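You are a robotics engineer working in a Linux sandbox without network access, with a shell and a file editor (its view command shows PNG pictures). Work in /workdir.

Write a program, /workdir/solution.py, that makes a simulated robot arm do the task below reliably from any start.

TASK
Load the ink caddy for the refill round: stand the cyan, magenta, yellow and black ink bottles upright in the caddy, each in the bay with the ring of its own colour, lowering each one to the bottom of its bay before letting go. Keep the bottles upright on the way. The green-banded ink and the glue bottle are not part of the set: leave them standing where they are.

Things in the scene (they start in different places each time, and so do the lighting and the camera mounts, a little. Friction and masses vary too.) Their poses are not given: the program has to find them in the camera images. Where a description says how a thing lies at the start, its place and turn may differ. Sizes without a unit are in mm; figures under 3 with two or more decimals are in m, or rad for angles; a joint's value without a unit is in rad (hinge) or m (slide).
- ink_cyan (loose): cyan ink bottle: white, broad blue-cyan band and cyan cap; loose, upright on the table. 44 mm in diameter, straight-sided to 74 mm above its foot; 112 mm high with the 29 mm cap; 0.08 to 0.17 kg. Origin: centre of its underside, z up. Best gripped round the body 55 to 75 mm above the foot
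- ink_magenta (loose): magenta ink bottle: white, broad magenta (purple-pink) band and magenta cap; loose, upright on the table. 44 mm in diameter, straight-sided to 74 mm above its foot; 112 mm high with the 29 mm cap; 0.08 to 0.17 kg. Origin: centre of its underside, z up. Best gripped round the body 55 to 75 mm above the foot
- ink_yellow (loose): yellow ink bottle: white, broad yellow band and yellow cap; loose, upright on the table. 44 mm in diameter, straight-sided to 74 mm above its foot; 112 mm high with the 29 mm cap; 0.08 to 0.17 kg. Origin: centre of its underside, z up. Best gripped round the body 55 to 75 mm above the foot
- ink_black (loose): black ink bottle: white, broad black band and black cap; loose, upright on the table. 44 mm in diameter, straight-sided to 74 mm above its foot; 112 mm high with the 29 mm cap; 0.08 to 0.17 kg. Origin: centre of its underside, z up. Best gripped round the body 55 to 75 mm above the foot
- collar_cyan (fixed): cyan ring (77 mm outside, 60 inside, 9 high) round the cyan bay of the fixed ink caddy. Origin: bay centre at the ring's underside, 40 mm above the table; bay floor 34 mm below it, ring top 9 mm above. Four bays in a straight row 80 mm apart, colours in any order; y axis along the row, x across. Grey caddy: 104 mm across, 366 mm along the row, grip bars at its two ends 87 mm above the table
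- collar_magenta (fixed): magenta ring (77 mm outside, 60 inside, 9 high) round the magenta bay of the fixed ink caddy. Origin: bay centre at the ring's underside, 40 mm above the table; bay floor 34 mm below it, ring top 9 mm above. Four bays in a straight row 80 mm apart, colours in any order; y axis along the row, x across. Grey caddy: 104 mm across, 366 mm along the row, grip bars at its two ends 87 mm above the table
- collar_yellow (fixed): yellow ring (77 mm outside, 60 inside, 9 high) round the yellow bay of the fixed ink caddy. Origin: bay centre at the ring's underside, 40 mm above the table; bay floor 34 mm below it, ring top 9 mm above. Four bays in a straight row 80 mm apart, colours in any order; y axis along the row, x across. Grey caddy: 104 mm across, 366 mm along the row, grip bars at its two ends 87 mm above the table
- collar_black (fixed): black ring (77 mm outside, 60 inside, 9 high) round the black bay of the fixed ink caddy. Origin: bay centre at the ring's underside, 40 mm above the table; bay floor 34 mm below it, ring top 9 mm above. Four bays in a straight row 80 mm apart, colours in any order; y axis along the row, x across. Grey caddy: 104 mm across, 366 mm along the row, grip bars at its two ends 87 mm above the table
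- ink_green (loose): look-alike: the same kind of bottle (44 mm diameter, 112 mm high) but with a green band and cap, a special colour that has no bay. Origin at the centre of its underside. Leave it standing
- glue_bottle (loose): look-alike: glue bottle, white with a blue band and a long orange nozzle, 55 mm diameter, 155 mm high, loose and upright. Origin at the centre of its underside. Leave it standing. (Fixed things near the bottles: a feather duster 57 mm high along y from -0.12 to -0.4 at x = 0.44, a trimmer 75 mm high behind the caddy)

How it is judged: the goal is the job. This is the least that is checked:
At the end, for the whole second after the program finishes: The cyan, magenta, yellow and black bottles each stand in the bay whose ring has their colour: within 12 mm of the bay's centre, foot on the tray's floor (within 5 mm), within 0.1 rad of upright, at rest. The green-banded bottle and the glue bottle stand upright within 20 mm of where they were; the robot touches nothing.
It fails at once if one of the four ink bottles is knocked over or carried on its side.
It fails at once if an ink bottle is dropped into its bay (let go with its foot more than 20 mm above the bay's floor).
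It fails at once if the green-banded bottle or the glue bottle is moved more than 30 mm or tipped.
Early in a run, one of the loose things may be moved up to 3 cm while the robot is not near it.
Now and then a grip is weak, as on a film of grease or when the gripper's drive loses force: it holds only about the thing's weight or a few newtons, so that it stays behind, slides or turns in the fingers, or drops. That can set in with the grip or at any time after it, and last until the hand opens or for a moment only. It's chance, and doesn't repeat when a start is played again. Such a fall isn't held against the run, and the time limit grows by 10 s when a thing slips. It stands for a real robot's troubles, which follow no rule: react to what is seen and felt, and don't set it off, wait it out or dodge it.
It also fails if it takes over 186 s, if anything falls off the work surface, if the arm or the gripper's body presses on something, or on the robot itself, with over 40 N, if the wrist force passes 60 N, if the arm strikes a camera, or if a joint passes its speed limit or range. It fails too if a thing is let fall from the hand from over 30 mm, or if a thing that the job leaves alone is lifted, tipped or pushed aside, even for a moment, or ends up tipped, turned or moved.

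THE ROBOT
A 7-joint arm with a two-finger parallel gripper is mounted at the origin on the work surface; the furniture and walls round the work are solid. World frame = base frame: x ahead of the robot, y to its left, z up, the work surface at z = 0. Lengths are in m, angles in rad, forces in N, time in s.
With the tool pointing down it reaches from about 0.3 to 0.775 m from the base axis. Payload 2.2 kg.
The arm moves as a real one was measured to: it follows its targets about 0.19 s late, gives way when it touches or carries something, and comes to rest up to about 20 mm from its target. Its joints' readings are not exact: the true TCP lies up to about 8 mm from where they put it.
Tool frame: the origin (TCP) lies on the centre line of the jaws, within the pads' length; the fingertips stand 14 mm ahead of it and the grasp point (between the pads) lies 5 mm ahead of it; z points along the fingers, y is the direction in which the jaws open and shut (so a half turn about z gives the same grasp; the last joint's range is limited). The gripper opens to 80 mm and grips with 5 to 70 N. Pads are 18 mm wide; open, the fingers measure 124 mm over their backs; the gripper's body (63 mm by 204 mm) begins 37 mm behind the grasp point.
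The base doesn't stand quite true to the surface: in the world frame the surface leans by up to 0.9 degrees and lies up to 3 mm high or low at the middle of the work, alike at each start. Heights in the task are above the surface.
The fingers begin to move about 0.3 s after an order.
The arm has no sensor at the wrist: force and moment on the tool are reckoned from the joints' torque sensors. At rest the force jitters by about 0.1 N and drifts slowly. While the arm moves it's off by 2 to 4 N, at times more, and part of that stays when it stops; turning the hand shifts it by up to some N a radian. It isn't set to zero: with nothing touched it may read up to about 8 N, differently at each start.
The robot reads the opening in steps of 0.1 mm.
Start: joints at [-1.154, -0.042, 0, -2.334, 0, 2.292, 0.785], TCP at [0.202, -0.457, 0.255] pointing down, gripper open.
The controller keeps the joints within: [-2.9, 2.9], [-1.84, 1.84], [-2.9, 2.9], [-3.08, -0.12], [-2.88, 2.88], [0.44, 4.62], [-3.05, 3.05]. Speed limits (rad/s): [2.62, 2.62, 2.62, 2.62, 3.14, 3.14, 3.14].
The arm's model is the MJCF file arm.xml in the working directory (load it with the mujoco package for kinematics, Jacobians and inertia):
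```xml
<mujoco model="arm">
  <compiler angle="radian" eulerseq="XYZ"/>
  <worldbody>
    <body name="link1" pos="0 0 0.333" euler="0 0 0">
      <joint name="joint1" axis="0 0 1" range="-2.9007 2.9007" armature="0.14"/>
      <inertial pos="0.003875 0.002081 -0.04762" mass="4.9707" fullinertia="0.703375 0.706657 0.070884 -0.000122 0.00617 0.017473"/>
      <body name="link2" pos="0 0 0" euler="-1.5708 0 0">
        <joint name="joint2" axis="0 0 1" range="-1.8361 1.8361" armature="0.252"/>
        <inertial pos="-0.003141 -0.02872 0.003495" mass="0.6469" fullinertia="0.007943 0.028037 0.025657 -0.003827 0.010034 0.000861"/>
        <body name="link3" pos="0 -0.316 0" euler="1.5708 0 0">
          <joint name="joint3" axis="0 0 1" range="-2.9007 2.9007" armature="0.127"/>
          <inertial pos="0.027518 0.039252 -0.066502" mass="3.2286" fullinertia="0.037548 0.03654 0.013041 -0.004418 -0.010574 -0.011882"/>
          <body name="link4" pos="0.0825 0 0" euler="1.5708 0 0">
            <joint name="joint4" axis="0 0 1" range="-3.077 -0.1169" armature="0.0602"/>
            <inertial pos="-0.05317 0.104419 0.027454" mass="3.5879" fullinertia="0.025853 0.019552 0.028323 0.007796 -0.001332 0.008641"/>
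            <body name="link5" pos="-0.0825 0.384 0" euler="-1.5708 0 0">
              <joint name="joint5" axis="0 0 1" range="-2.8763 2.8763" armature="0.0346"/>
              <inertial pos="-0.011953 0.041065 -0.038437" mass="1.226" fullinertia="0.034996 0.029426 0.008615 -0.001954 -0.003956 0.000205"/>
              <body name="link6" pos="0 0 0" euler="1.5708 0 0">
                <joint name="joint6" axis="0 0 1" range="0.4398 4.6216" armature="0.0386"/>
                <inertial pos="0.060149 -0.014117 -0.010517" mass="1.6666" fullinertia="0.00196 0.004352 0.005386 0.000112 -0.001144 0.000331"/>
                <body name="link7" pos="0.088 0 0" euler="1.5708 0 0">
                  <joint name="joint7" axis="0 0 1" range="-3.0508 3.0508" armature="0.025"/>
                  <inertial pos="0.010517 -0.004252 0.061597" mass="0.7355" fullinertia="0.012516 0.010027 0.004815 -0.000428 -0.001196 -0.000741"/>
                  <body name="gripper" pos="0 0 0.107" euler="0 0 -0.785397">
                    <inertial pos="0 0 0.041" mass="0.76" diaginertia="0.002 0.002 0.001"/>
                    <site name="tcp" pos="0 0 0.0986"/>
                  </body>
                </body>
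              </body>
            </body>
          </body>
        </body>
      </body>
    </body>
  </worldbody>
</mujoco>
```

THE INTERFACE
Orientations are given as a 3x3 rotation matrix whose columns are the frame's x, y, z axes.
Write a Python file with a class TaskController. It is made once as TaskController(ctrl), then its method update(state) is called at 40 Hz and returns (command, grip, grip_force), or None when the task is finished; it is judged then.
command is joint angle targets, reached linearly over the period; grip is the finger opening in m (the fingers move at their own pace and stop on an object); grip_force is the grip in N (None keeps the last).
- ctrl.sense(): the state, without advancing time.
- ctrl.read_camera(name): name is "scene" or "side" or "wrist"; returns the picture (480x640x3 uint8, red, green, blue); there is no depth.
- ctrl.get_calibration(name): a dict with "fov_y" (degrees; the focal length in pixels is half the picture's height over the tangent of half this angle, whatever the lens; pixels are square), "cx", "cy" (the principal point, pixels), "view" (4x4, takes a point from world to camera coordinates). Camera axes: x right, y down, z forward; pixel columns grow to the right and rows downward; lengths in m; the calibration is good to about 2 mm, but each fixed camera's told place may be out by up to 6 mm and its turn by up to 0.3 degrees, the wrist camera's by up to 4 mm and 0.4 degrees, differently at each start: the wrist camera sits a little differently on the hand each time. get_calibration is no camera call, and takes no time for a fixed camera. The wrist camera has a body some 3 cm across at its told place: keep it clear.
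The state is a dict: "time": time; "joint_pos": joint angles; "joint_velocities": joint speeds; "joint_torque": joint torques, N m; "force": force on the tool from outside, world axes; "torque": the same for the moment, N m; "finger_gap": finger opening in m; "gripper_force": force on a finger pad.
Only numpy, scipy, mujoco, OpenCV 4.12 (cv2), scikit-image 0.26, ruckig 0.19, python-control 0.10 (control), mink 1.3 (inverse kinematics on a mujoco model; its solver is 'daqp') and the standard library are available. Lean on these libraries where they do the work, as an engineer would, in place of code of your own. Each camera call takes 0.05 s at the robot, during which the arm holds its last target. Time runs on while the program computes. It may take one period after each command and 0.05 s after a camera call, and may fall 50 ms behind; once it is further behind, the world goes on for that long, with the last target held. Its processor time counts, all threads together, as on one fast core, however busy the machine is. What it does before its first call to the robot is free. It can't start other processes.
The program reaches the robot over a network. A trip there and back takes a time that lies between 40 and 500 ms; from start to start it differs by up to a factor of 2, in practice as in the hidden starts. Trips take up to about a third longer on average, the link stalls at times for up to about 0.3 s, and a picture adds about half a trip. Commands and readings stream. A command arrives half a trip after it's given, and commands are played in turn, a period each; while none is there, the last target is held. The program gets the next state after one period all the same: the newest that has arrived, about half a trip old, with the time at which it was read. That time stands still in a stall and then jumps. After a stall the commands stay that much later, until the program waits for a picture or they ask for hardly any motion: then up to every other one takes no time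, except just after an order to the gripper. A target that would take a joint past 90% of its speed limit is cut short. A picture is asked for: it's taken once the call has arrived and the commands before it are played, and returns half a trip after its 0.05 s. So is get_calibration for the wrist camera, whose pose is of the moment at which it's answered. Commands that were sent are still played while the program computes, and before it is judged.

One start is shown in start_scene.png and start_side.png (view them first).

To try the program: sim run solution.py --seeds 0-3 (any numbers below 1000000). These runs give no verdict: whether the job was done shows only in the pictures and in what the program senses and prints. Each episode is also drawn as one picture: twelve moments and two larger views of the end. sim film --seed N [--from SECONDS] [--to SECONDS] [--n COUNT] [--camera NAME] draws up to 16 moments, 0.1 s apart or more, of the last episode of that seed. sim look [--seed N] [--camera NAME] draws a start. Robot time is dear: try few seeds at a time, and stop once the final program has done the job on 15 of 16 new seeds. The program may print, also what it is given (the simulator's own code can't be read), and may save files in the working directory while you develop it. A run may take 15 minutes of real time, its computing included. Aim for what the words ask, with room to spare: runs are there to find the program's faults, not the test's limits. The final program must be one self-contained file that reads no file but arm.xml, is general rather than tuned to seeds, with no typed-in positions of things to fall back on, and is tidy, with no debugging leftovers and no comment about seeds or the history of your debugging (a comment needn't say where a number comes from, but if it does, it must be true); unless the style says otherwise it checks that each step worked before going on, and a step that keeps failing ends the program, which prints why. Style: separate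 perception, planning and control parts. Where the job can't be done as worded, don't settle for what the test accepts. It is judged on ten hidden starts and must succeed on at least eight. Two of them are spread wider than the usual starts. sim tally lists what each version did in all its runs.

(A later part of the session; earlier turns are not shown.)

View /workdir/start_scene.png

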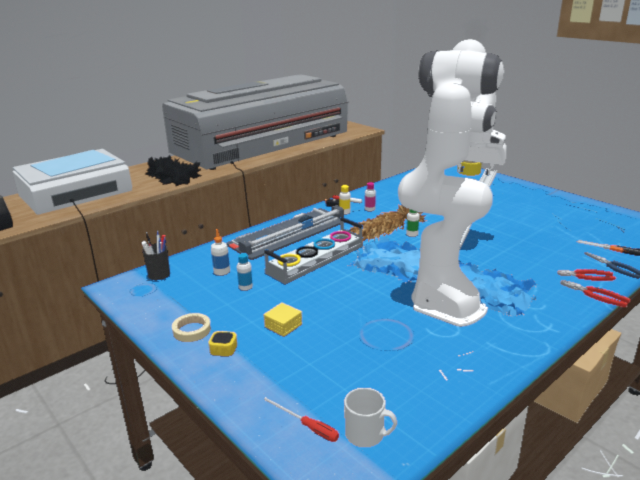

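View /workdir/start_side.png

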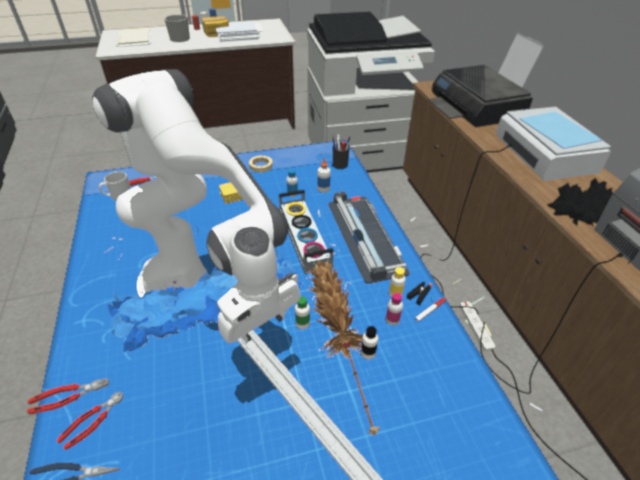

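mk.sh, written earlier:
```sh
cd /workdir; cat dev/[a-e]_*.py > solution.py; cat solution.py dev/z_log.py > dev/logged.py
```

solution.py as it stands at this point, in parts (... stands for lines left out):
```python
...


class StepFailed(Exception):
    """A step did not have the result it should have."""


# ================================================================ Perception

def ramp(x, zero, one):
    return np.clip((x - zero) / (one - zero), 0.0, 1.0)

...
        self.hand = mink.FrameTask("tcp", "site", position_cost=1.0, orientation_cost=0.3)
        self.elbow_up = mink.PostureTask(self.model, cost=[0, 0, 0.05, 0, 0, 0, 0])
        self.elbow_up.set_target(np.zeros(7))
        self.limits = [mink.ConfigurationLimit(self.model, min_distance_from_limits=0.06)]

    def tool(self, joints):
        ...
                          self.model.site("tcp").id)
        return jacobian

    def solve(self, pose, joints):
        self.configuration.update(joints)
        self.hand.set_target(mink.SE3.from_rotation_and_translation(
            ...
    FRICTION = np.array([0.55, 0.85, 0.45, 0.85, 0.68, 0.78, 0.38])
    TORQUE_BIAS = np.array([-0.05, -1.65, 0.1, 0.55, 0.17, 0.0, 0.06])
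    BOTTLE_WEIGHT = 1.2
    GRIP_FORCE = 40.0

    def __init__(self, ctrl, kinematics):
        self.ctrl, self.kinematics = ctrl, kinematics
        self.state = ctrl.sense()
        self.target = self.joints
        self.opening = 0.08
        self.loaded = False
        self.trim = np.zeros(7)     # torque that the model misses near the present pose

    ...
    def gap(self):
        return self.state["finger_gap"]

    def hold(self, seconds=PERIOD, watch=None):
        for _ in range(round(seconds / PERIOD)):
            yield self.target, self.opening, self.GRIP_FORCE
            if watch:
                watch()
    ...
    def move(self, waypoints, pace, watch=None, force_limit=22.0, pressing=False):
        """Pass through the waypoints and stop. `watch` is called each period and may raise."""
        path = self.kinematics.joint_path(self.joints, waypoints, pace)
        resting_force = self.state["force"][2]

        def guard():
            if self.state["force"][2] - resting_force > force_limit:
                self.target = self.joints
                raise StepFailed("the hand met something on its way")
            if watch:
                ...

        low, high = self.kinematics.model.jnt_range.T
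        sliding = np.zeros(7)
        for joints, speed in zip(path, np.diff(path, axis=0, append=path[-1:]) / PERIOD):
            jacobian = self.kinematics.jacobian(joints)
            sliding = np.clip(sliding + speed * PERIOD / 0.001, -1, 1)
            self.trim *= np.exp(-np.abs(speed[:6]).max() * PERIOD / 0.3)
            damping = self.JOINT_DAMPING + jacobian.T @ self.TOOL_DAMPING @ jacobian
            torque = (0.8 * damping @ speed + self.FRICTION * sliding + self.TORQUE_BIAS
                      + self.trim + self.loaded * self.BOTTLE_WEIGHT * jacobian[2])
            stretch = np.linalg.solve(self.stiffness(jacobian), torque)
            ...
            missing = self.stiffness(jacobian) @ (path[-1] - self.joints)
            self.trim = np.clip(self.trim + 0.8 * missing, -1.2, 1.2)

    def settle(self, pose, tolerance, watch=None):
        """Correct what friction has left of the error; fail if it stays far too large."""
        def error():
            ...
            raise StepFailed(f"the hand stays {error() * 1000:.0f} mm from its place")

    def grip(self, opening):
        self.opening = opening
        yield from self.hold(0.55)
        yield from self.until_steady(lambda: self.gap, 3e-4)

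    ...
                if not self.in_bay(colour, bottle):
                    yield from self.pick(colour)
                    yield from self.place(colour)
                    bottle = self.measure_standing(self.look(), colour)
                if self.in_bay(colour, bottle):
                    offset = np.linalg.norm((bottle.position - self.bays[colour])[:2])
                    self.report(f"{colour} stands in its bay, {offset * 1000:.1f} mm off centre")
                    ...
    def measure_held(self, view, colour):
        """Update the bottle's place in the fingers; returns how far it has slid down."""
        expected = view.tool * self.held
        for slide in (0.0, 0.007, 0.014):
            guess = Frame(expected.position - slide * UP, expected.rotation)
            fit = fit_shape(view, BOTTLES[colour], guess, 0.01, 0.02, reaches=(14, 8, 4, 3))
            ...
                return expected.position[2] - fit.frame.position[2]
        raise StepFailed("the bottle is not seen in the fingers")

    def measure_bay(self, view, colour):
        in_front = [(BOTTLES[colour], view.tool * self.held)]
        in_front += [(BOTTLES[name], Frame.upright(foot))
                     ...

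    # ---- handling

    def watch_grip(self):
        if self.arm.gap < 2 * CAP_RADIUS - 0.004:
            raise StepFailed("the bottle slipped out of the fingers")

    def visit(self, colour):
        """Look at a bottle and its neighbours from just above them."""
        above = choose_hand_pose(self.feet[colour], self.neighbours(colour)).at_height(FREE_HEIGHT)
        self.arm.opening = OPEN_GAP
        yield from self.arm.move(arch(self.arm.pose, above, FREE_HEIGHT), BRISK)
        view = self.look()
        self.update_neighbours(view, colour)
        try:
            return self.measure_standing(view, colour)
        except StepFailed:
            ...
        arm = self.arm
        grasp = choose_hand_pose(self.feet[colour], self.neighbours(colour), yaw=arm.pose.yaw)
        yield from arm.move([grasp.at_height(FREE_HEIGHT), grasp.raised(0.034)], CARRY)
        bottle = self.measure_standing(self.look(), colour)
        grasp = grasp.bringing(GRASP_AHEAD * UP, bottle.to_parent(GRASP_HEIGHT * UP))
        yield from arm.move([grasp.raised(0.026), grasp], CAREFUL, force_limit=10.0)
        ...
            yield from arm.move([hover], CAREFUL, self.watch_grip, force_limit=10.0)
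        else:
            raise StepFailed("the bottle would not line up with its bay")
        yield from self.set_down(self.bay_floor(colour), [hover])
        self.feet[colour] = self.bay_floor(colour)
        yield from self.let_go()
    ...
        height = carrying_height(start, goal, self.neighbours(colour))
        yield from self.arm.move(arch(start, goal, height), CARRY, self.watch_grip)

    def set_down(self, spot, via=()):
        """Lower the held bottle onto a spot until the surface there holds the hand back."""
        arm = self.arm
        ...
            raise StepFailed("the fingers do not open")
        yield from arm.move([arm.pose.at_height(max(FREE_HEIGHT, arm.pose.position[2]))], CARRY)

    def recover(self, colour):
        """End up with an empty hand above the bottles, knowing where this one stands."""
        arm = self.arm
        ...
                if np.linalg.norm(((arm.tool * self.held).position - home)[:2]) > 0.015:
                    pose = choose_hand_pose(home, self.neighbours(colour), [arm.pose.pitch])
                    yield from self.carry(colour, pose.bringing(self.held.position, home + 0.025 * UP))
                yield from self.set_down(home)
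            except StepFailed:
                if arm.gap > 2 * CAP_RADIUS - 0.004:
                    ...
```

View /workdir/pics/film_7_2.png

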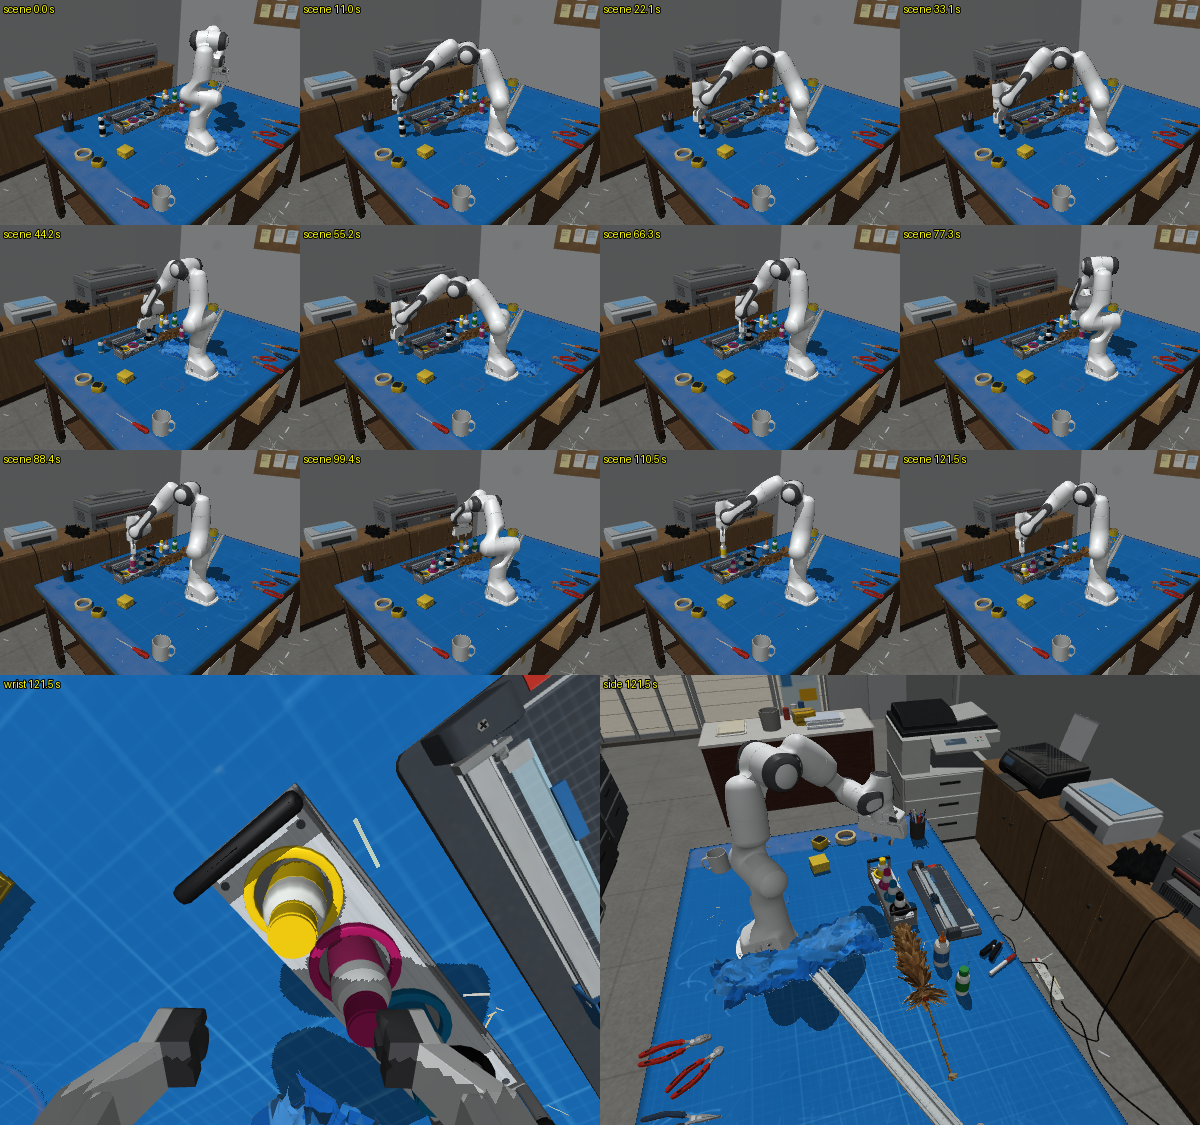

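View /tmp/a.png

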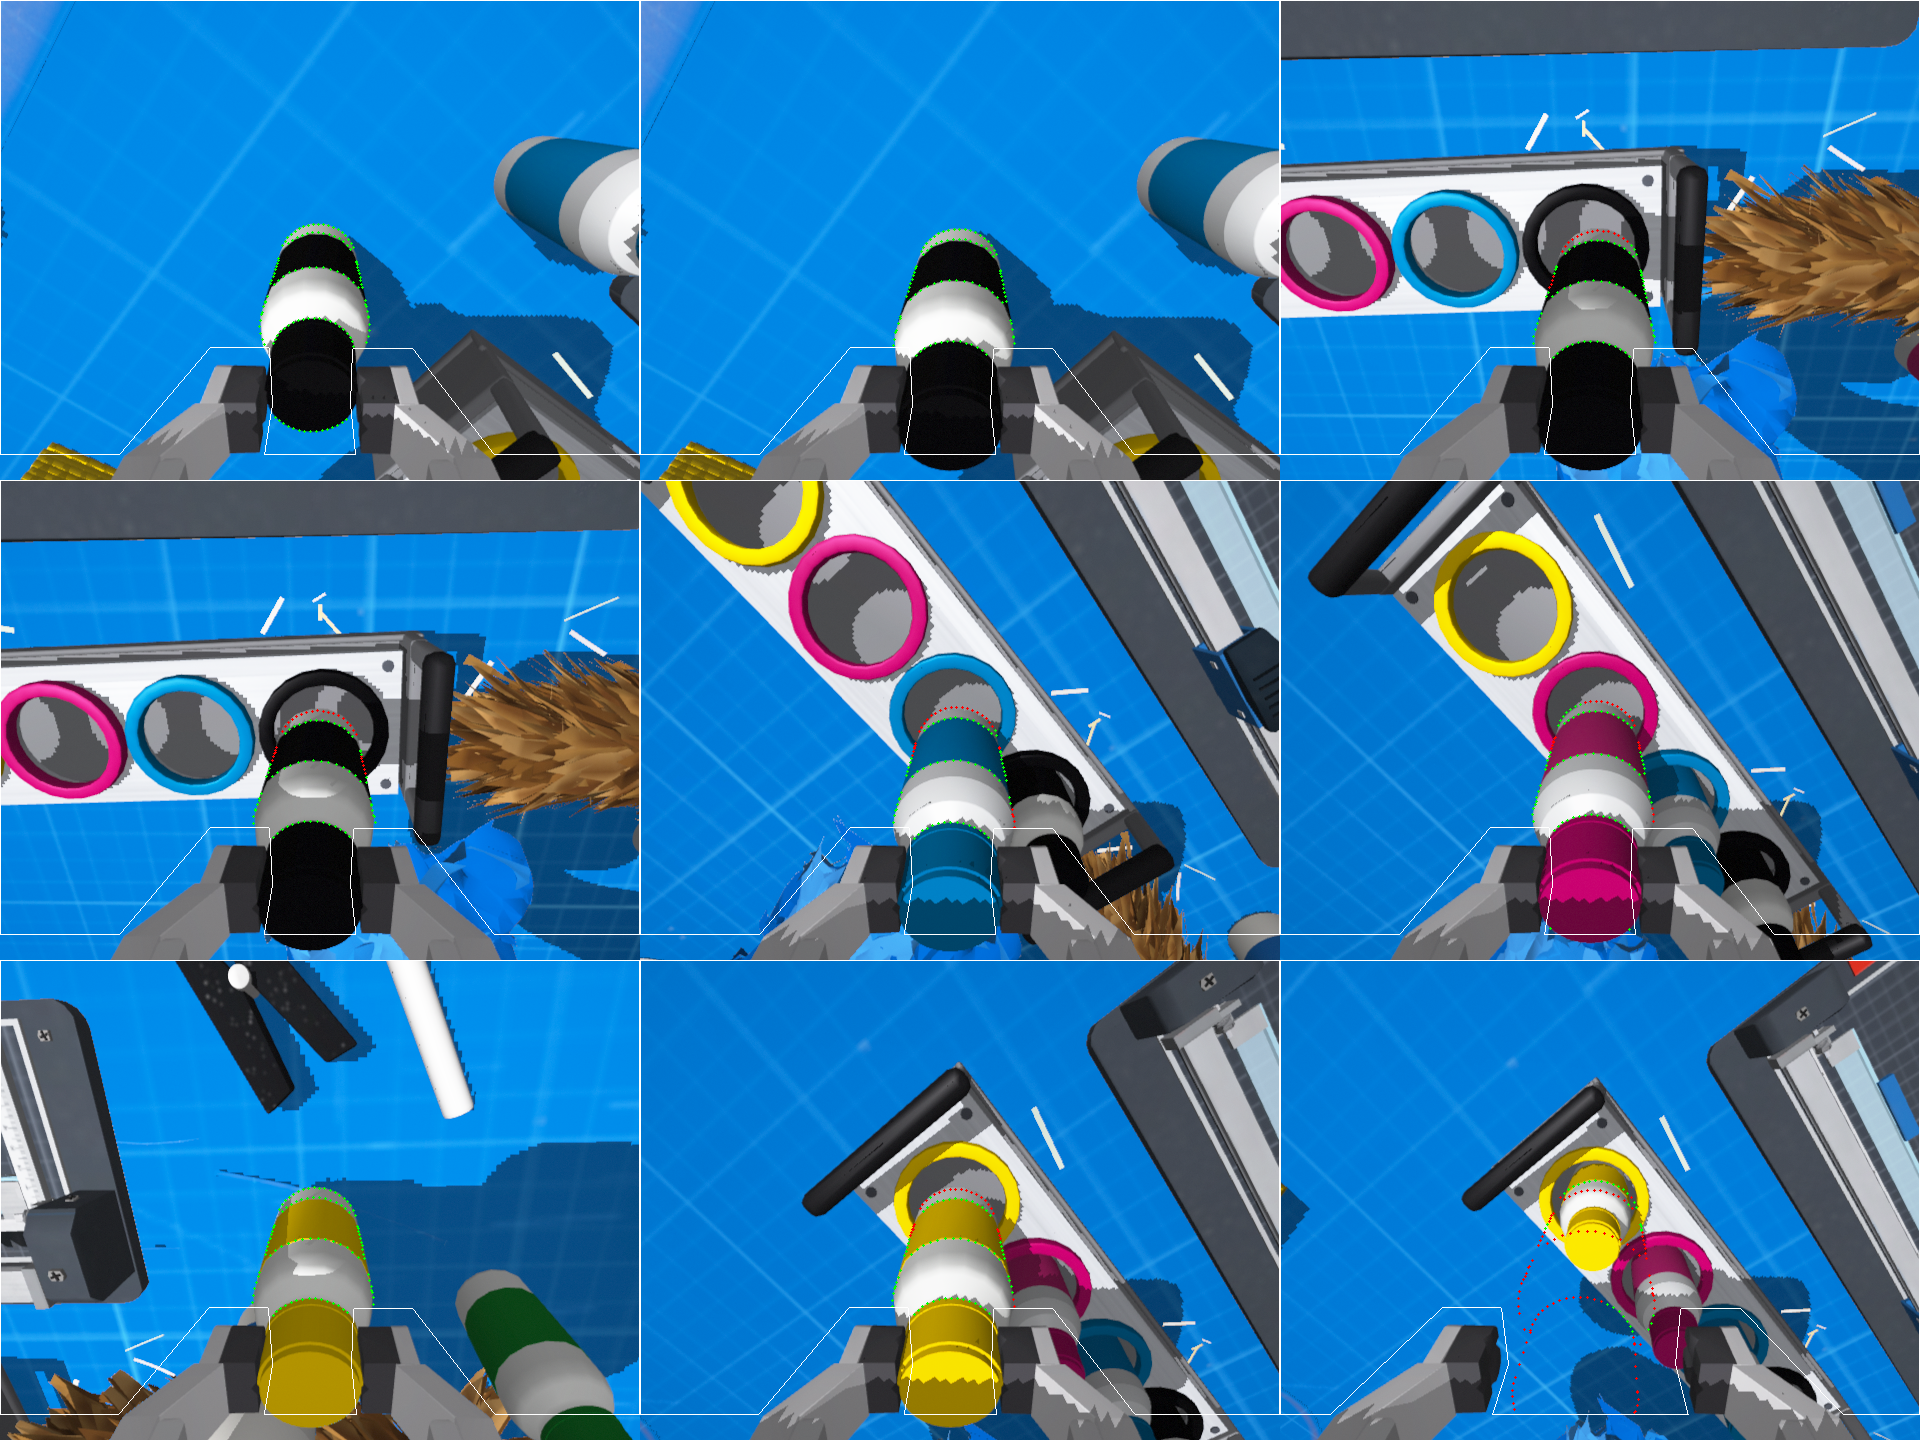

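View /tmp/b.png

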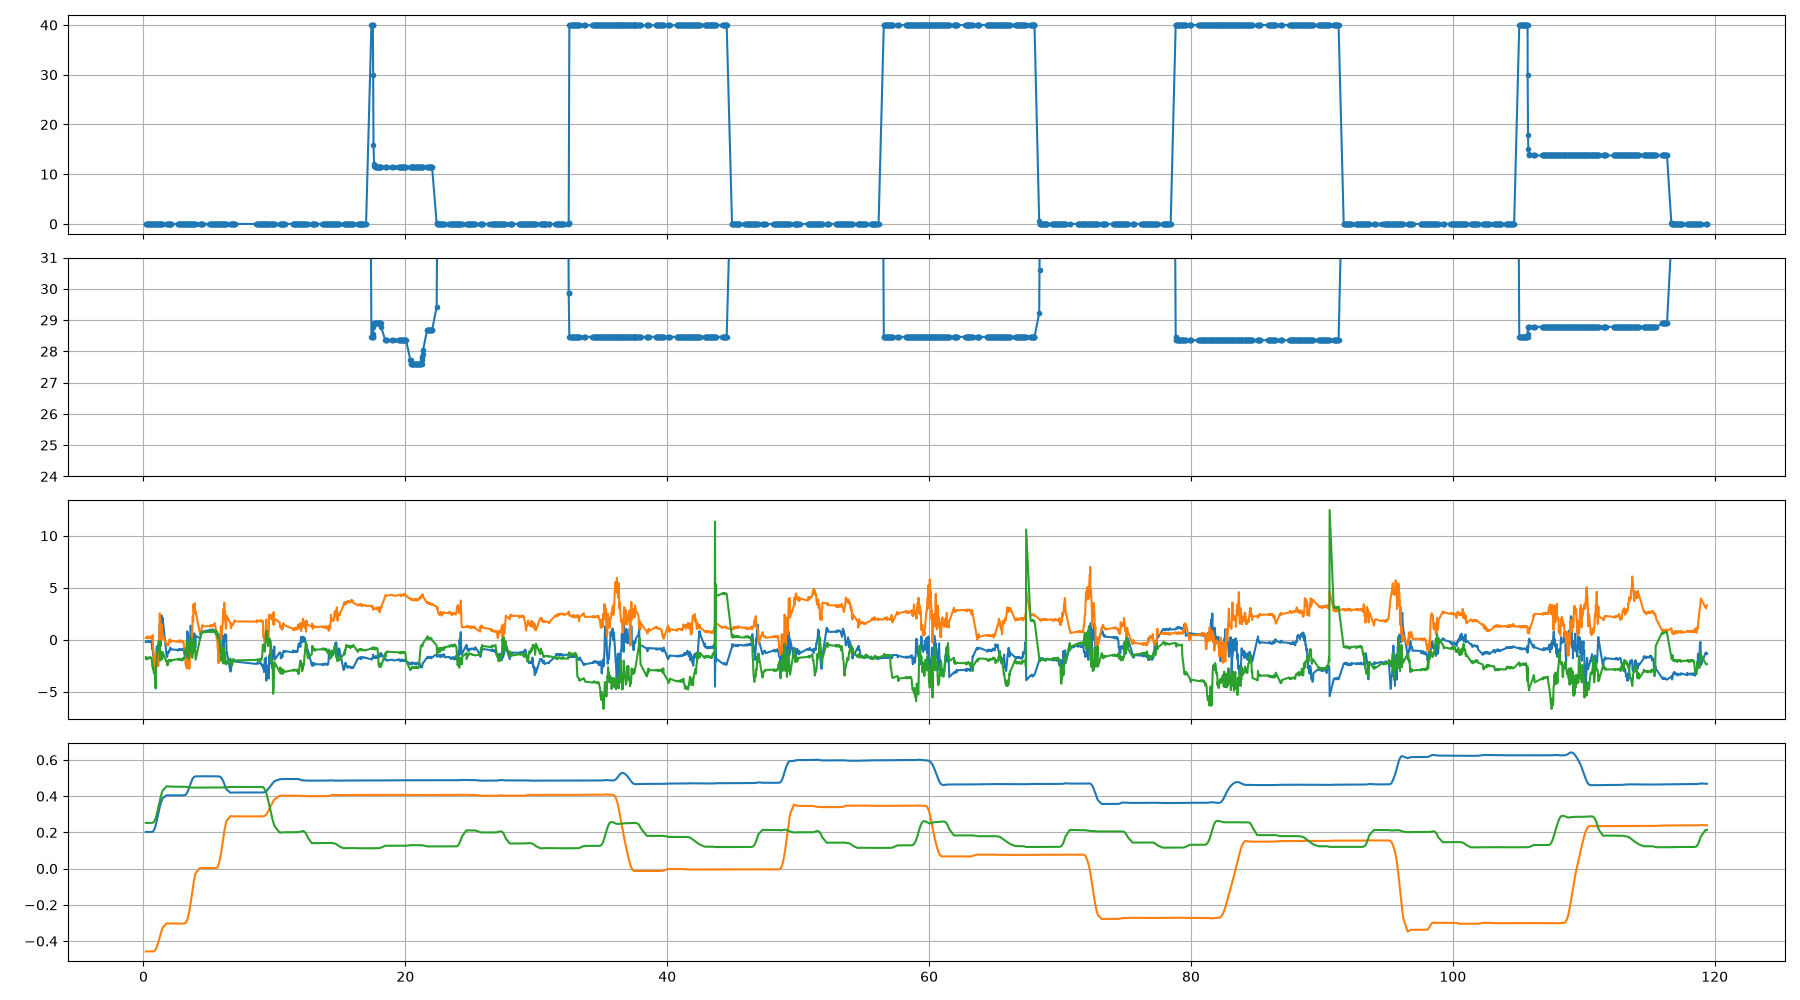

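```bash
cd /workdir; cat > dev/ed.py <<'E'
def ed(f,*pairs):
    import glob
    f=glob.glob(f'/workdir/dev/{f}_*.py')[0];s=open(f).read()
    for a,b in zip(pairs[::2],pairs[1::2]):
        if isinstance(a,tuple):
            i=s.index(a[0]);j=s.index(a[1],i) if a[1] else len(s);s=s[:i]+b+s[j:]
        else:
            assert s.count(a)==1,(a,s.count(a));s=s.replace(a,b)
    open(f,'w').write(s)
E
python3 - <<'E'
exec(open('dev/ed.py').read())
ed('c','min_distance_from_limits=0.06','min_distance_from_limits=0.04',
'    def solve(self','''    def inertia(self, joints):
        self.configuration.update(joints)
        return self.configuration.get_inertia_matrix()

    def solve(self''')
ed('d','    GRIP_FORCE = 40.0','    GRIP_FORCE, FULL_GRIP_FORCE = 40.0, 70.0',
'        self.opening = 0.08\n','        self.opening, self.grip_force = 0.08, self.GRIP_FORCE\n',
'self.opening, self.GRIP_FORCE','self.opening, self.grip_force',
('        resting_force =','                self.target = self.joints\n                raise'),'''        forces = [self.state["force"][2]]

        def guard():
            forces.append(self.state["force"][2])
            if min(forces[-3:]) - forces[0] > force_limit:
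''',
'        for joints, speed in zip(path, np.diff(path, axis=0, append=path[-1:]) / PERIOD):','''        path = np.vstack([path, path[-1], path[-1]])
        speeds = np.gradient(path, PERIOD, axis=0)
        for joints, speed, acceleration in zip(path, speeds, np.gradient(speeds, PERIOD, axis=0)):''',
('            torque = (0.8','            stretch ='),'''            torque = (self.kinematics.inertia(joints) @ acceleration + 0.8 * damping @ speed
                      + self.FRICTION * sliding + self.TORQUE_BIAS + self.trim
                      + self.loaded * self.BOTTLE_WEIGHT * jacobian[2])
''',
'        self.opening = opening\n','        self.opening, self.grip_force = opening, self.GRIP_FORCE\n',
'    def hold(self','''    @property
    def grip_is_weak(self):
        return self.state["gripper_force"] < 0.75 * self.GRIP_FORCE

    def hold(self''')
ed('a','''should have."""
''','''should have."""


class PoorGrip(StepFailed):
    """The bottle is still between the fingers, but not held well enough to be carried."""
''')
ed('e',('        for slide in','    def measure_bay'),'''        guesses = [Frame(expected.position - slide * UP, expected.rotation)
                   for slide in (0.0, 0.007, 0.014)]
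        fit = max((fit_shape(view, BOTTLES[colour], guess, 0.01, 0.02, reaches=(14, 8, 4, 3))
                   for guess in guesses), key=lambda fit: fit.quality)
        if fit.quality < 0.45:
            raise StepFailed("the bottle is not seen in the fingers")
        self.held = fit.frame.seen_from(view.tool)
        return expected.position[2] - fit.frame.position[2]

''',
('    def watch_grip','    def visit'),'''    def watch_grip(self):
        if self.arm.gap < 2 * CAP_RADIUS - 0.004:
            raise StepFailed("the bottle slipped out of the fingers")
        if self.arm.grip_is_weak:
            self.arm.grip_force = self.arm.FULL_GRIP_FORCE

    def watch_lift(self):
        self.watch_grip()
        if self.arm.grip_is_weak:
            raise PoorGrip("the grip has lost force")

''',
('        bottle = self.measure_standing(self.look(), colour)\n        grasp','    def place'),'''        for attempt in range(self.ATTEMPTS):
            bottle = self.measure_standing(self.look(), colour)
            grasp = grasp.bringing(GRASP_AHEAD * UP, bottle.to_parent(GRASP_HEIGHT * UP))
            via = [] if attempt else [grasp.raised(0.026)]
            yield from arm.move([*via, grasp], CAREFUL, force_limit=10.0)
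            yield from arm.settle(grasp, 0.002)
            try:
                return (yield from self.grip_and_lift(colour, bottle))
            except PoorGrip as trouble:
                self.report(f"{colour}: {trouble}; gripping again")
                yield from arm.come_to_rest()
                yield from self.set_down(colour, self.feet[colour])
                yield from self.open_fingers()
        raise StepFailed("the fingers get no firm hold")

    def grip_and_lift(self, colour, bottle):
        arm = self.arm
        yield from arm.grip(0.0)
        if abs(arm.gap - 2 * CAP_RADIUS) > 0.003:
            raise StepFailed(f"the fingers closed to {arm.gap * 1000:.1f} mm, not on the cap")
        self.held = bottle.seen_from(arm.tool)
        arm.loaded = True
        yield from arm.move([arm.pose.raised(0.010)], CAREFUL, self.watch_lift)
        slide = self.measure_held(self.look(), colour)
        if slide > 0.003:
            raise PoorGrip(f"the bottle slid {slide * 1000:.0f} mm in the fingers")
        self.watch_lift()

''',
'self.set_down(self.bay_floor','self.set_down(colour, self.bay_floor',
('    def set_down','    def recover'),'''    def set_down(self, colour, spot, via=()):
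        """Lower the held bottle onto a spot until the surface there holds the hand back."""
        arm = self.arm
        seated = arm.pose.bringing(self.held.position, spot)
        if arm.tool.position[2] - seated.position[2] > 0.015:
            yield from arm.move([*via, seated.raised(0.005)], CAREFUL, self.watch_grip,
                                force_limit=12.0, pressing=True)
        for depth in (0.007, 0.012, 0.017):
            pressed = seated.raised(-depth)
            yield from arm.move([pressed], CREEP, self.watch_grip, pressing=True)
            if arm.tool.position[2] - pressed.position[2] > 0.004:
                break
        else:
            raise StepFailed("the bottle found no floor")
        if arm.tool.position[2] - seated.position[2] > 0.006:
            self.measure_held(self.look(), colour)
            if (arm.tool * self.held).position[2] - spot[2] > 0.008:
                raise StepFailed("the bottle stopped short of the floor")

    def open_fingers(self):
        """Stop pressing down, and open."""
        arm = self.arm
        self.held, arm.loaded = None, False
        yield from arm.relax()
        yield from arm.grip(OPEN_GAP)
        if arm.gap < OPEN_GAP - 0.005:
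            raise StepFailed("the fingers do not open")

    def let_go(self):
        yield from self.open_fingers()
        pose = self.arm.pose
        yield from self.arm.move([pose.at_height(max(FREE_HEIGHT, pose.position[2]))], CARRY)

''','self.set_down(home)','self.set_down(colour, home)')
ed('d','    def settle(self','''    def relax(self):
        """Stay in place without pushing on anything."""
        stiffness = self.stiffness(self.kinematics.jacobian(self.joints))
        self.target = self.joints + np.linalg.solve(stiffness, self.TORQUE_BIAS)
        yield from self.hold()

    def settle(self''')
E
sh dev/mk.sh; python3 -c "
from solution import *
print(Kinematics().inertia(np.array([0,0,0,-2,0,2,0.])).diagonal())" && sim run dev/logged.py --seeds 4-7; cat $(ls -t dev/runs/*.txt | head -1)
```

```text
[1.63773711 2.45442457 1.5257054  1.08308615 0.06775471 0.09483631
 0.03090965]
seed 4: ran (102.6 s, 2.95 s of it while the program computed)
  peaks (forces smoothed over 0.04 s; joint_speed as a share of its limit): {'wrist_N': 4.9, 'joint_speed': 0.49}
  printed:
    [ 30.2 s] yellow stands in its bay, 3.2 mm off centre
    [ 53.0 s] magenta stands in its bay, 2.5 mm off centre
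    [ 76.6 s] cyan stands in its bay, 2.3 mm off centre
    [101.0 s] black stands in its bay, 1.9 mm off centre
    [101.0 s] done: all four bottles were seen standing in their bays
    dev/runs/r218186876 [ 77.8   3.5 -83.3]
seed 5: ran (98.21 s, 3.42 s of it while the program computed)
  peaks (forces smoothed over 0.04 s; joint_speed as a share of its limit): {'wrist_N': 6.37, 'joint_speed': 0.45}
  printed:
    [ 29.0 s] cyan stands in its bay, 3.4 mm off centre
    [ 50.1 s] black stands in its bay, 2.6 mm off centre
    [ 73.2 s] magenta stands in its bay, 3.1 mm off centre
    [ 96.7 s] yellow stands in its bay, 3.8 mm off centre
    [ 96.7 s] done: all four bottles were seen standing in their bays
    dev/runs/r218187037 [ 75.7   2.5 -82.1]
seed 6: ran (97.95 s, 3.03 s of it while the program computed)
  peaks (forces smoothed over 0.04 s; joint_speed as a share of its limit): {'wrist_N': 5.76, 'joint_speed': 0.39}
  printed:
    [ 29.5 s] cyan stands in its bay, 3.2 mm off centre
    [ 51.0 s] black stands in its bay, 2.4 mm off centre
    [ 73.8 s] yellow stands in its bay, 2.4 mm off centre
    [ 96.4 s] magenta stands in its bay, 3.8 mm off centre
    [ 96.4 s] done: all four bottles were seen standing in their bays
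    dev/runs/r218186456 [ 78.4   2.1 -77.2]
seed 7: ran (95.93 s, 3.12 s of it while the program computed)
  peaks (forces smoothed over 0.04 s; joint_speed as a share of its limit): {'wrist_N': 5.09, 'joint_speed': 0.53}
  printed:
    [ 28.6 s] yellow stands in its bay, 2.7 mm off centre
    [ 49.8 s] cyan stands in its bay, 2.6 mm off centre
    [ 72.1 s] magenta stands in its bay, 3.3 mm off centre
    [ 94.4 s] black stands in its bay, 3.4 mm off centre
    [ 94.4 s] done: all four bottles were seen standing in their bays
    dev/runs/r218188164 [ 78.4   4.6 -79.1]
seed 4 drawn, picture: /workdir/pics/film_11_4.png
seed 5 drawn, picture: /workdir/pics/film_11_5.png
seed 6 drawn, picture: /workdir/pics/film_11_6.png
seed 7 drawn, picture: /workdir/pics/film_11_7.png
4 run
0.1-2.0 move [ 406.  -308.6  450. ] err [-0.8  0.4 -1.4] [ 2.5  3.4 -0.4] dF [-2.8  1.5 -0.8] gap 80.0 0.0 tw 0.00 p 0.32
2.4-4.1 move [510.   0. 450.] err [-0.9 -0.4 -1.3] [-0.2  4.  -0.7] dF [-0.9 -0.6 -0.8] gap 80.0 0.0 tw 0.00 p 0.32
4.5-6.2 move [420.9 288.  450. ] err [-0.4 -1.  -1.3] [-2.4  3.1 -1.3] dF [-0.9 -0.5  2.1] gap 80.0 0.0 tw 0.00 p 0.32
6.5-9.8 move [609.9 319.8 205. ] err [ 0.2 -0.2 -0.6] [-0.4  1.  -0.4] dF [-1.2  1.3 -0.5] gap 58.0 0.0 tw 0.00 p 0.00
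    fit pic 3 bottle yellow [606.5 322.1   6.5] d [ 1.  -1.8  0.4] lean [-10.7  22.1] q 1.00 cap in tool [-1.8 -6.3 96. ]
10.1-11.9 move [606.5 322.1 147.5] err [-0.9 -1.2 -0.3] [-0.4  1.   2. ] dF [ 4.6 -3.4  0.3] gap 58.0 0.0 tw -0.01 p 0.00
    fit pic 4 bottle yellow [605.8 323.7   6.6] d [ 0.9 -1.7  0. ] lean [-10.2  20.1] q 1.00 cap in tool [ 1.5 -4.7 38.6]
12.3-14.2 move [604.7 325.8 113.6] err [-0.8 -0.7 -0.1] [-2.1  4.2  0.6] dF [-2.8  2.1  0.6] gap 58.0 0.0 tw -0.01 p 0.00
15.2-16.3 move [604.2 325.4 123.8] err [ 1.6  0.9 -1.4] [ 3.9 -7.1 -0. ] dF [-0.9  1.6 -2.1] gap 28.5 40.0 tw -0.01 p -0.00
    fit pic 5 bottle yellow [607.1 326.9  16.1] d [-1.   1.9  0.8] lean [-6.1 -1.5] q 0.98 cap in tool [ 0.8 -0.   4.4]
    fit pic 5 bottle yellow [607.2 326.9  16.4] d [-1.   1.9  8.1] lean [-4.8 -1.4] q 0.98 cap in tool [1.  0.  4.1]
    fit pic 5 bottle yellow [607.1 326.9  16.1] d [-1.   1.8 14.7] lean [-6.2 -1.5] q 0.99 cap in tool [ 0.8 -0.   4.4]
16.6-20.1 move [466.4 263.5 181.1] err [-1.  -1.8  0.2] [-0.6  1.1 -3.2] dF [-0.7  0.3 -0.4] gap 28.5 40.0 tw -0.00 p 0.00
    fit pic 6 bottle yellow [466.6 262.1  75. ] d [ 0.  -0.1  0.2] lean [-4.3  0.8] q 0.89 cap in tool [ 0.9 -0.   4.2]
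    fit pic 6 bottle yellow [466.6 262.1  75. ] d [ 0.  -0.1  7.2] lean [-4.4  0.7] q 0.89 cap in tool [ 0.9 -0.   4.3]
    fit pic 6 bottle yellow [466.7 262.1  75.3] d [ 0.1 -0.1 14.5] lean [-3.   0.9] q 0.87 cap in tool [1.1 0.1 4. ]
    fit pic 6 ring yellow [467.3 270.8  44.4] d [-0.5  6.7  4.8] lean [-1.2  0.4] q 1.00 cap in tool [ 5.9 -7.  34.8]
20.5-21.8 move [466.  270.3 173.6] err [-0.5 -0.4 -0.1] [-2.2  4.1  4. ] dF [-0.4 -1.6  1. ] gap 28.5 40.0 tw -0.01 p 0.00
    fit pic 7 bottle yellow [466.6 270.4  69.1] d [0.2 0.2 1.7] lean [7.7 3.2] q 0.78 cap in tool [2.  0.3 2.5]
    fit pic 7 bottle yellow [466.6 270.4  69. ] d [0.2 0.2 8.7] lean [7.4 3.1] q 0.78 cap in tool [2.  0.3 2.5]
    fit pic 7 bottle yellow [466.6 270.4  68.9] d [ 0.1  0.2 15.5] lean [6.6 3. ] q 0.77 cap in tool [1.9 0.2 2.7]
    fit pic 7 ring yellow [467.3 271.   44.9] d [-0.   0.2  0.5] lean [-0.9  0.7] q 1.00 cap in tool [ 2.  -0.1 26.7]
22.2-24.4 move [466.2 270.5 120.4] err [-0.7 -0.7  0.2] [-0.6  1.1 -3.3] dF [ 0.5  1.1 -2.1] gap 28.5 40.0 tw -0.01 p -0.00
24.4-25.6 move [466.2 270.5 108.4] err [0.8 0.3 9.7] [ 1.8 -3.  -3.2] dF [-0.9 -1.   8.6] gap 28.5 40.0 tw -0.01 p -0.00
26.7-28.2 move [467.  270.8 205. ] err [2.4 1.4 0.6] [ 0.9 -1.5  0. ] dF [ 0.6 -1.6  0.1] gap 58.0 0.0 tw -0.01 p 0.00
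    fit pic 8 bottle yellow [468.5 268.6  11.4] d [ 0.6 -1.6  0.7] lean [-3.9 21. ] q 0.95 cap in tool [-2.3  0.7 92.3]
yellow stands in its bay, 2.7 mm off centre
28.6-30.8 move [ 620.9 -302.4  205. ] err [-0.7 -0.4 -0.4] [-1.1  1.9 -1.6] dF [1.1 4.4 0.3] gap 58.0 0.0 tw 0.00 p 0.00
    fit pic 9 bottle cyan [ 622.3 -298.5   10.6] d [-0.4 -1.7 -1.6] lean [-1.2 25.8] q 0.99 cap in tool [-1.3 -7.2 92.1]
31.2-32.8 move [ 622.3 -298.5  151.6] err [-0.9  0.4 -0.5] [1.2 0.6 3.2] dF [ 0.6 -1.1  0.6] gap 58.0 0.0 tw -0.01 p 0.00
    fit pic 10 bottle cyan [ 623.1 -297.2   10.7] d [-0.3 -1.7 -1.2] lean [-2.8 25.5] q 1.00 cap in tool [-0.2 -3.8 38.5]
33.2-35.1 move [ 622.9 -294.6  117.6] err [0.2 0.8 0.1] [1.3 0.7 0.8] dF [-0.7 -2.1 -1. ] gap 58.0 0.0 tw -0.01 p 0.00
36.1-37.2 move [ 623.1 -293.9  127.7] err [ 1.1 -0.2 -1.9] [-1.2 -4.5  0.4] dF [ 0.3  0.2 -3. ] gap 28.5 39.9 tw -0.01 p -0.00
    fit pic 11 bottle cyan [ 625.4 -296.7   19.6] d [0.8 0.9 0.8] lean [-8.3 23.4] q 0.99 cap in tool [0.5 0.1 4.3]
    fit pic 11 bottle cyan [ 625.4 -296.7   19.6] d [0.8 0.9 7.7] lean [-8.3 23.5] q 0.99 cap in tool [0.5 0.1 4.3]
    fit pic 11 bottle cyan [ 625.4 -296.7   19.7] d [ 0.8  0.9 14.8] lean [-8.1 23.3] q 0.99 cap in tool [0.5 0.1 4.3]
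37.5-41.1 move [482.3  25.9 187.8] err [-1.8 -0.6  0.1] [-0.   1.1 -2.9] dF [-0.2  0.2  1. ] gap 28.5 39.9 tw -0.00 p 0.00
    fit pic 12 bottle cyan [482.9  23.5  80.9] d [ 0.  -0.  -0.6] lean [-21.7  18.3] q 0.88 cap in tool [ 0.1 -0.   5. ]
    fit pic 12 bottle cyan [482.9  23.5  80.9] d [ 0.  -0.   6.4] lean [-21.8  18.4] q 0.88 cap in tool [ 0.1 -0.   5. ]
    fit pic 12 bottle cyan [482.9  23.5  81.1] d [ 0.  -0.  13.5] lean [-21.   17.8] q 0.88 cap in tool [0.2 0.  4.8]
    fit pic 12 ring cyan [485.7  29.2  45.7] d [ 1.   5.1 -0.7] lean [-0.6  0.9] q 1.00 cap in tool [ 5.1 -3.7 40.1]
41.5-42.8 move [483.2  31.1 175.7] err [-0.5 -0.1 -0.2] [-0.2  4.7  4. ] dF [-1.9 -0.9 -0.1] gap 28.5 39.9 tw -0.01 p 0.00
    fit pic 13 bottle cyan [484.8  29.2  68.6] d [0.  0.1 0.1] lean [-18.4  17.5] q 0.80 cap in tool [ 0.1 -0.   4.9]
    fit pic 13 bottle cyan [484.8  29.2  68.6] d [0.  0.1 7. ] lean [-18.5  17.5] q 0.80 cap in tool [ 0.1 -0.   4.9]
    fit pic 13 bottle cyan [484.8  29.2  68.6] d [ 0.   0.1 14.1] lean [-18.5  17.5] q 0.80 cap in tool [0.1 0.  4.9]
    fit pic 13 ring cyan [485.7  29.6  45.9] d [-0.   0.4  0.1] lean [-0.4  0.9] q 1.00 cap in tool [ 2.8  1.4 27.6]
43.2-45.6 move [483.7  31.4 123.7] err [-0.6 -0.   0.3] [ 0.1  0.1 -2.9] dF [ 1.7  1.2 -0.8] gap 28.5 39.9 tw -0.01 p -0.00
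45.6-46.8 move [483.7  31.4 111.7] err [1.2 0.  7.7] [ 0.3 -3.3 -2.9] dF [-1.7 -0.2  4. ] gap 28.5 40.0 tw -0.01 p -0.00
47.9-49.4 move [484.9  31.5 205. ] err [2.6 0.1 1.3] [ 0.2 -1.8  0. ] dF [0.9 0.8 1.8] gap 58.0 0.0 tw -0.01 p 0.00
    fit pic 14 bottle cyan [486.1  27.1  12.6] d [ 0.4 -1.6 -1. ] lean [-10.2  18.9] q 0.90 cap in tool [-2.8  2.5 91.7]
cyan stands in its bay, 2.6 mm off centre
49.8-51.9 move [ 593.4 -400.7  205. ] err [-1.  -0.8 -0.7] [-1.7  2.7 -1.6] dF [1.2 0.1 1.2] gap 58.0 0.0 tw 0.00 p 0.00
    fit pic 15 bottle magenta [ 593.3 -403.3   11.5] d [-0.6 -1.7 -1.5] lean [ 2.1 25.7] q 1.00 cap in tool [ 0.5 -1.6 91. ]
52.3-53.9 move [ 593.3 -403.3  152.5] err [-0.5  0.9 -0.3] [-0.5  1.7 -0.8] dF [-2.5 -0.1  1.5] gap 58.0 0.0 tw 0.00 p 0.00
    fit pic 16 bottle magenta [ 594.3 -402.1   11.4] d [-0.5 -1.7 -1.2] lean [-0.3 26.3] q 1.00 cap in tool [-0.5 -3.3 38.9]
54.2-56.2 move [ 594.2 -399.4  118.3] err [-0.2  0.3 -0.1] [1.9 0.2 3.1] dF [ 2.5 -0.3 -2.4] gap 58.0 0.0 tw -0.00 p 0.00
57.1-58.2 move [ 594.1 -399.2  128.3] err [ 1.2  0.1 -2.6] [-1.2 -4.3  1.1] dF [-0.3  0.9 -2.5] gap 28.5 39.9 tw -0.00 p -0.00
    fit pic 17 bottle magenta [ 596.8 -401.5   19.8] d [0.9 0.7 0.9] lean [-8.3 19.6] q 0.99 cap in tool [0.7 0.1 4. ]
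    fit pic 17 bottle magenta [ 596.8 -401.5   19.8] d [0.9 0.7 7.9] lean [-8.4 19.6] q 0.99 cap in tool [0.7 0.1 4. ]
    fit pic 17 bottle magenta [ 596.8 -401.5   19.9] d [ 0.9  0.7 15.1] lean [-8.  18.9] q 0.99 cap in tool [0.8 0.1 3.8]
58.5-63.6 move [470.5 183.6 181.4] err [-1.5 -2.1 -0.7] [ 0.7  2.3 -4.2] dF [-2.5 -1.7  3.4] gap 28.5 39.9 tw 0.45 p 0.00
    fit pic 18 bottle magenta [471.5 182.5  74.5] d [-0.1 -0.1 -0.4] lean [-21.6  -4.9] q 0.90 cap in tool [ 0.5 -0.1  4.3]
    fit pic 18 bottle magenta [471.5 182.5  74.4] d [-0.1 -0.1  6.6] lean [-21.7  -4.9] q 0.89 cap in tool [ 0.5 -0.1  4.3]
    fit pic 18 bottle magenta [471.5 182.5  75. ] d [-0.  -0.  14.2] lean [-19.5  -3.6] q 0.90 cap in tool [ 0.8 -0.   3.8]
    fit pic 18 ring magenta [473.5 190.5  44.9] d [0.3 6.  4.5] lean [-1.2  0.2] q 0.99 cap in tool [ 9.5 -2.8 33.9]
63.9-65.3 move [471.  189.2 174.2] err [-0.5  0.  -0.1] [-3.   3.8  0.2] dF [-0.7 -1.5 -1.9] gap 28.5 39.9 tw 0.60 p 0.00
    fit pic 19 bottle magenta [472.7 190.4  68.5] d [-0.   0.2  0.7] lean [-14.6  -4. ] q 0.83 cap in tool [1.  0.1 3.6]
    fit pic 19 bottle magenta [472.7 190.4  68.5] d [-0.   0.2  7.7] lean [-14.9  -4.1] q 0.83 cap in tool [0.9 0.1 3.6]
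    fit pic 19 bottle magenta [472.7 190.4  68.4] d [-0.   0.1 14.6] lean [-15.1  -4.1] q 0.83 cap in tool [0.9 0.1 3.7]
    fit pic 19 ring magenta [473.5 190.8  45.1] d [-0.   0.3  0.2] lean [-1.4  0.5] q 1.00 cap in tool [ 2.9  1.5 27. ]
65.7-68.0 move [471.2 189.8 121.7] err [-0.8  0.2  0. ] [0.6 0.9 3.3] dF [-1.6 -0.3 -0.8] gap 28.5 39.9 tw 0.60 p -0.00
68.0-69.2 move [471.2 189.8 109.7] err [0.9 1.  8.7] [ 2.3 -3.5  2.8] dF [-1.   0.2  6.3] gap 28.5 39.9 tw 0.60 p -0.00
70.2-71.7 move [472.2 190.8 205. ] err [2.5 1.2 1.3] [ 0.8 -2.1 -0.4] dF [-0.3  1.5  0.1] gap 58.0 0.0 tw 0.60 p 0.00
    fit pic 20 bottle magenta [475.1 187.9  11.3] d [ 1.5 -1.2 -0.3] lean [-19.6  13.2] q 0.93 cap in tool [-3.6  0.1 93. ]
magenta stands in its bay, 3.3 mm off centre
72.1-74.6 move [ 464.5 -481.4  205. ] err [-0.4  0.2 -0.3] [-5.3  7.4  5.5] dF [7.  0.1 0.4] gap 58.0 0.0 tw 0.00 p 0.00
    fit pic 21 bottle black [ 465.8 -482.7   10.2] d [-1.  -1.4 -0.7] lean [10.5 18.9] q 0.98 cap in tool [ 1.7 -3.1 92.6]
74.9-76.6 move [ 465.8 -482.7  151.2] err [-1.4  0.2 -0.3] [ 2.2 -1.2 -5.9] dF [ 0.1 -0.7 -0.6] gap 58.0 0.0 tw 0.01 p 0.00
    fit pic 22 bottle black [ 467.  -481.5   10.3] d [-0.8 -1.2 -0.7] lean [ 7.4 17.6] q 0.96 cap in tool [ 0.2 -4.3 38.6]
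76.9-78.7 move [ 467.8 -479.7  117.3] err [1.  1.3 0. ] [ 2.3 -0.5  4.3] dF [-1.4 -0.3  0.6] gap 58.0 0.0 tw -0.00 p 0.00
79.6-80.7 move [ 469.4 -478.6  127.6] err [ 0.4 -1.  -2. ] [-2.6 -3.6 -0.6] dF [ 1.1 -0.2 -2.7] gap 28.5 40.1 tw 0.00 p 0.00
    fit pic 23 bottle black [ 470.7 -480.3   20.2] d [3.  2.6 1.7] lean [-4.8 -1.2] q 0.95 cap in tool [0.9 0.2 3.6]
    fit pic 23 bottle black [ 470.7 -480.3   19.9] d [3.  2.6 8.4] lean [-5.9 -0.3] q 0.94 cap in tool [0.7 0.2 3.9]
    fit pic 23 bottle black [ 470.7 -480.3   20.1] d [ 3.   2.6 15.6] lean [-5.4 -1. ] q 0.95 cap in tool [0.8 0.2 3.7]
81.1-86.0 move [478.1 103.5 180.7] err [-1.7 -1.6 -0.2] [ 0.8  1.5 -3.9] dF [-4.6  1.6  2. ] gap 28.5 40.1 tw 0.75 p 0.01
    fit pic 24 bottle black [476.5 102.7  73.9] d [-0.2 -0.2 -0.9] lean [ 0.4 -6.2] q 0.81 cap in tool [ 0.2 -0.   4.6]
    fit pic 24 bottle black [476.5 102.7  73.9] d [-0.2 -0.2  6.1] lean [ 0.3 -6.2] q 0.81 cap in tool [ 0.2 -0.   4.6]
    fit pic 24 bottle black [476.5 102.7  73.9] d [-0.2 -0.2 13.1] lean [ 0.3 -6. ] q 0.80 cap in tool [ 0.2 -0.   4.6]
    fit pic 24 ring black [479.6 110.   44.8] d [0.9 5.5 4.8] lean [-0.7  0. ] q 0.76 cap in tool [ 8.2 -2.1 33.7]
86.3-87.7 move [479.3 109.2 174.4] err [-0.6  1.  -0. ] [-0.7  4.5  4.8] dF [-1.2 -0.7 -2.1] gap 28.5 40.1 tw 0.74 p 0.01
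    fit pic 25 bottle black [478.5 110.9  67.7] d [-0.1  0.  -0.2] lean [ 3.7 -5.6] q 0.79 cap in tool [ 0.1 -0.   4.7]
    fit pic 25 bottle black [478.5 110.9  67.7] d [-0.1  0.   6.9] lean [ 3.6 -5.5] q 0.79 cap in tool [ 0.2 -0.   4.7]
    fit pic 25 bottle black [478.5 110.9  67.7] d [-0.1  0.  13.9] lean [ 3.7 -5.5] q 0.79 cap in tool [ 0.2 -0.   4.7]
    fit pic 25 ring black [479.6 110.3  45.1] d [0.  0.3 0.3] lean [-0.7  0.2] q 0.74 cap in tool [ 0.4  0.6 27.3]
88.0-90.3 move [479.6 109.8 122.8] err [-0.3  0.1  0.4] [ 0.6 -0.7 -1.8] dF [ 0.4 -1.5  0.9] gap 28.5 40.1 tw 0.74 p 0.00
90.3-91.5 move [479.6 109.8 110.8] err [0.9 0.5 7.7] [ 1.1 -2.8 -1.6] dF [-1.2  0.3  4.1] gap 28.5 40.3 tw 0.74 p 0.00
92.5-94.0 move [480.5 110.3 205. ] err [2.5 0.9 1.4] [ 0.8 -1.9 -0.5] dF [ 0.4  2.  -0.8] gap 58.0 0.0 tw 0.74 p 0.01
    fit pic 26 bottle black [480.6 107.1  11. ] d [ 0.9 -1.8  0.9] lean [-7.7 24.5] q 0.84 cap in tool [-3.8 -1.8 93.3]
black stands in its bay, 3.4 mm off centre
done: all four bottles were seen standing in their bays
```

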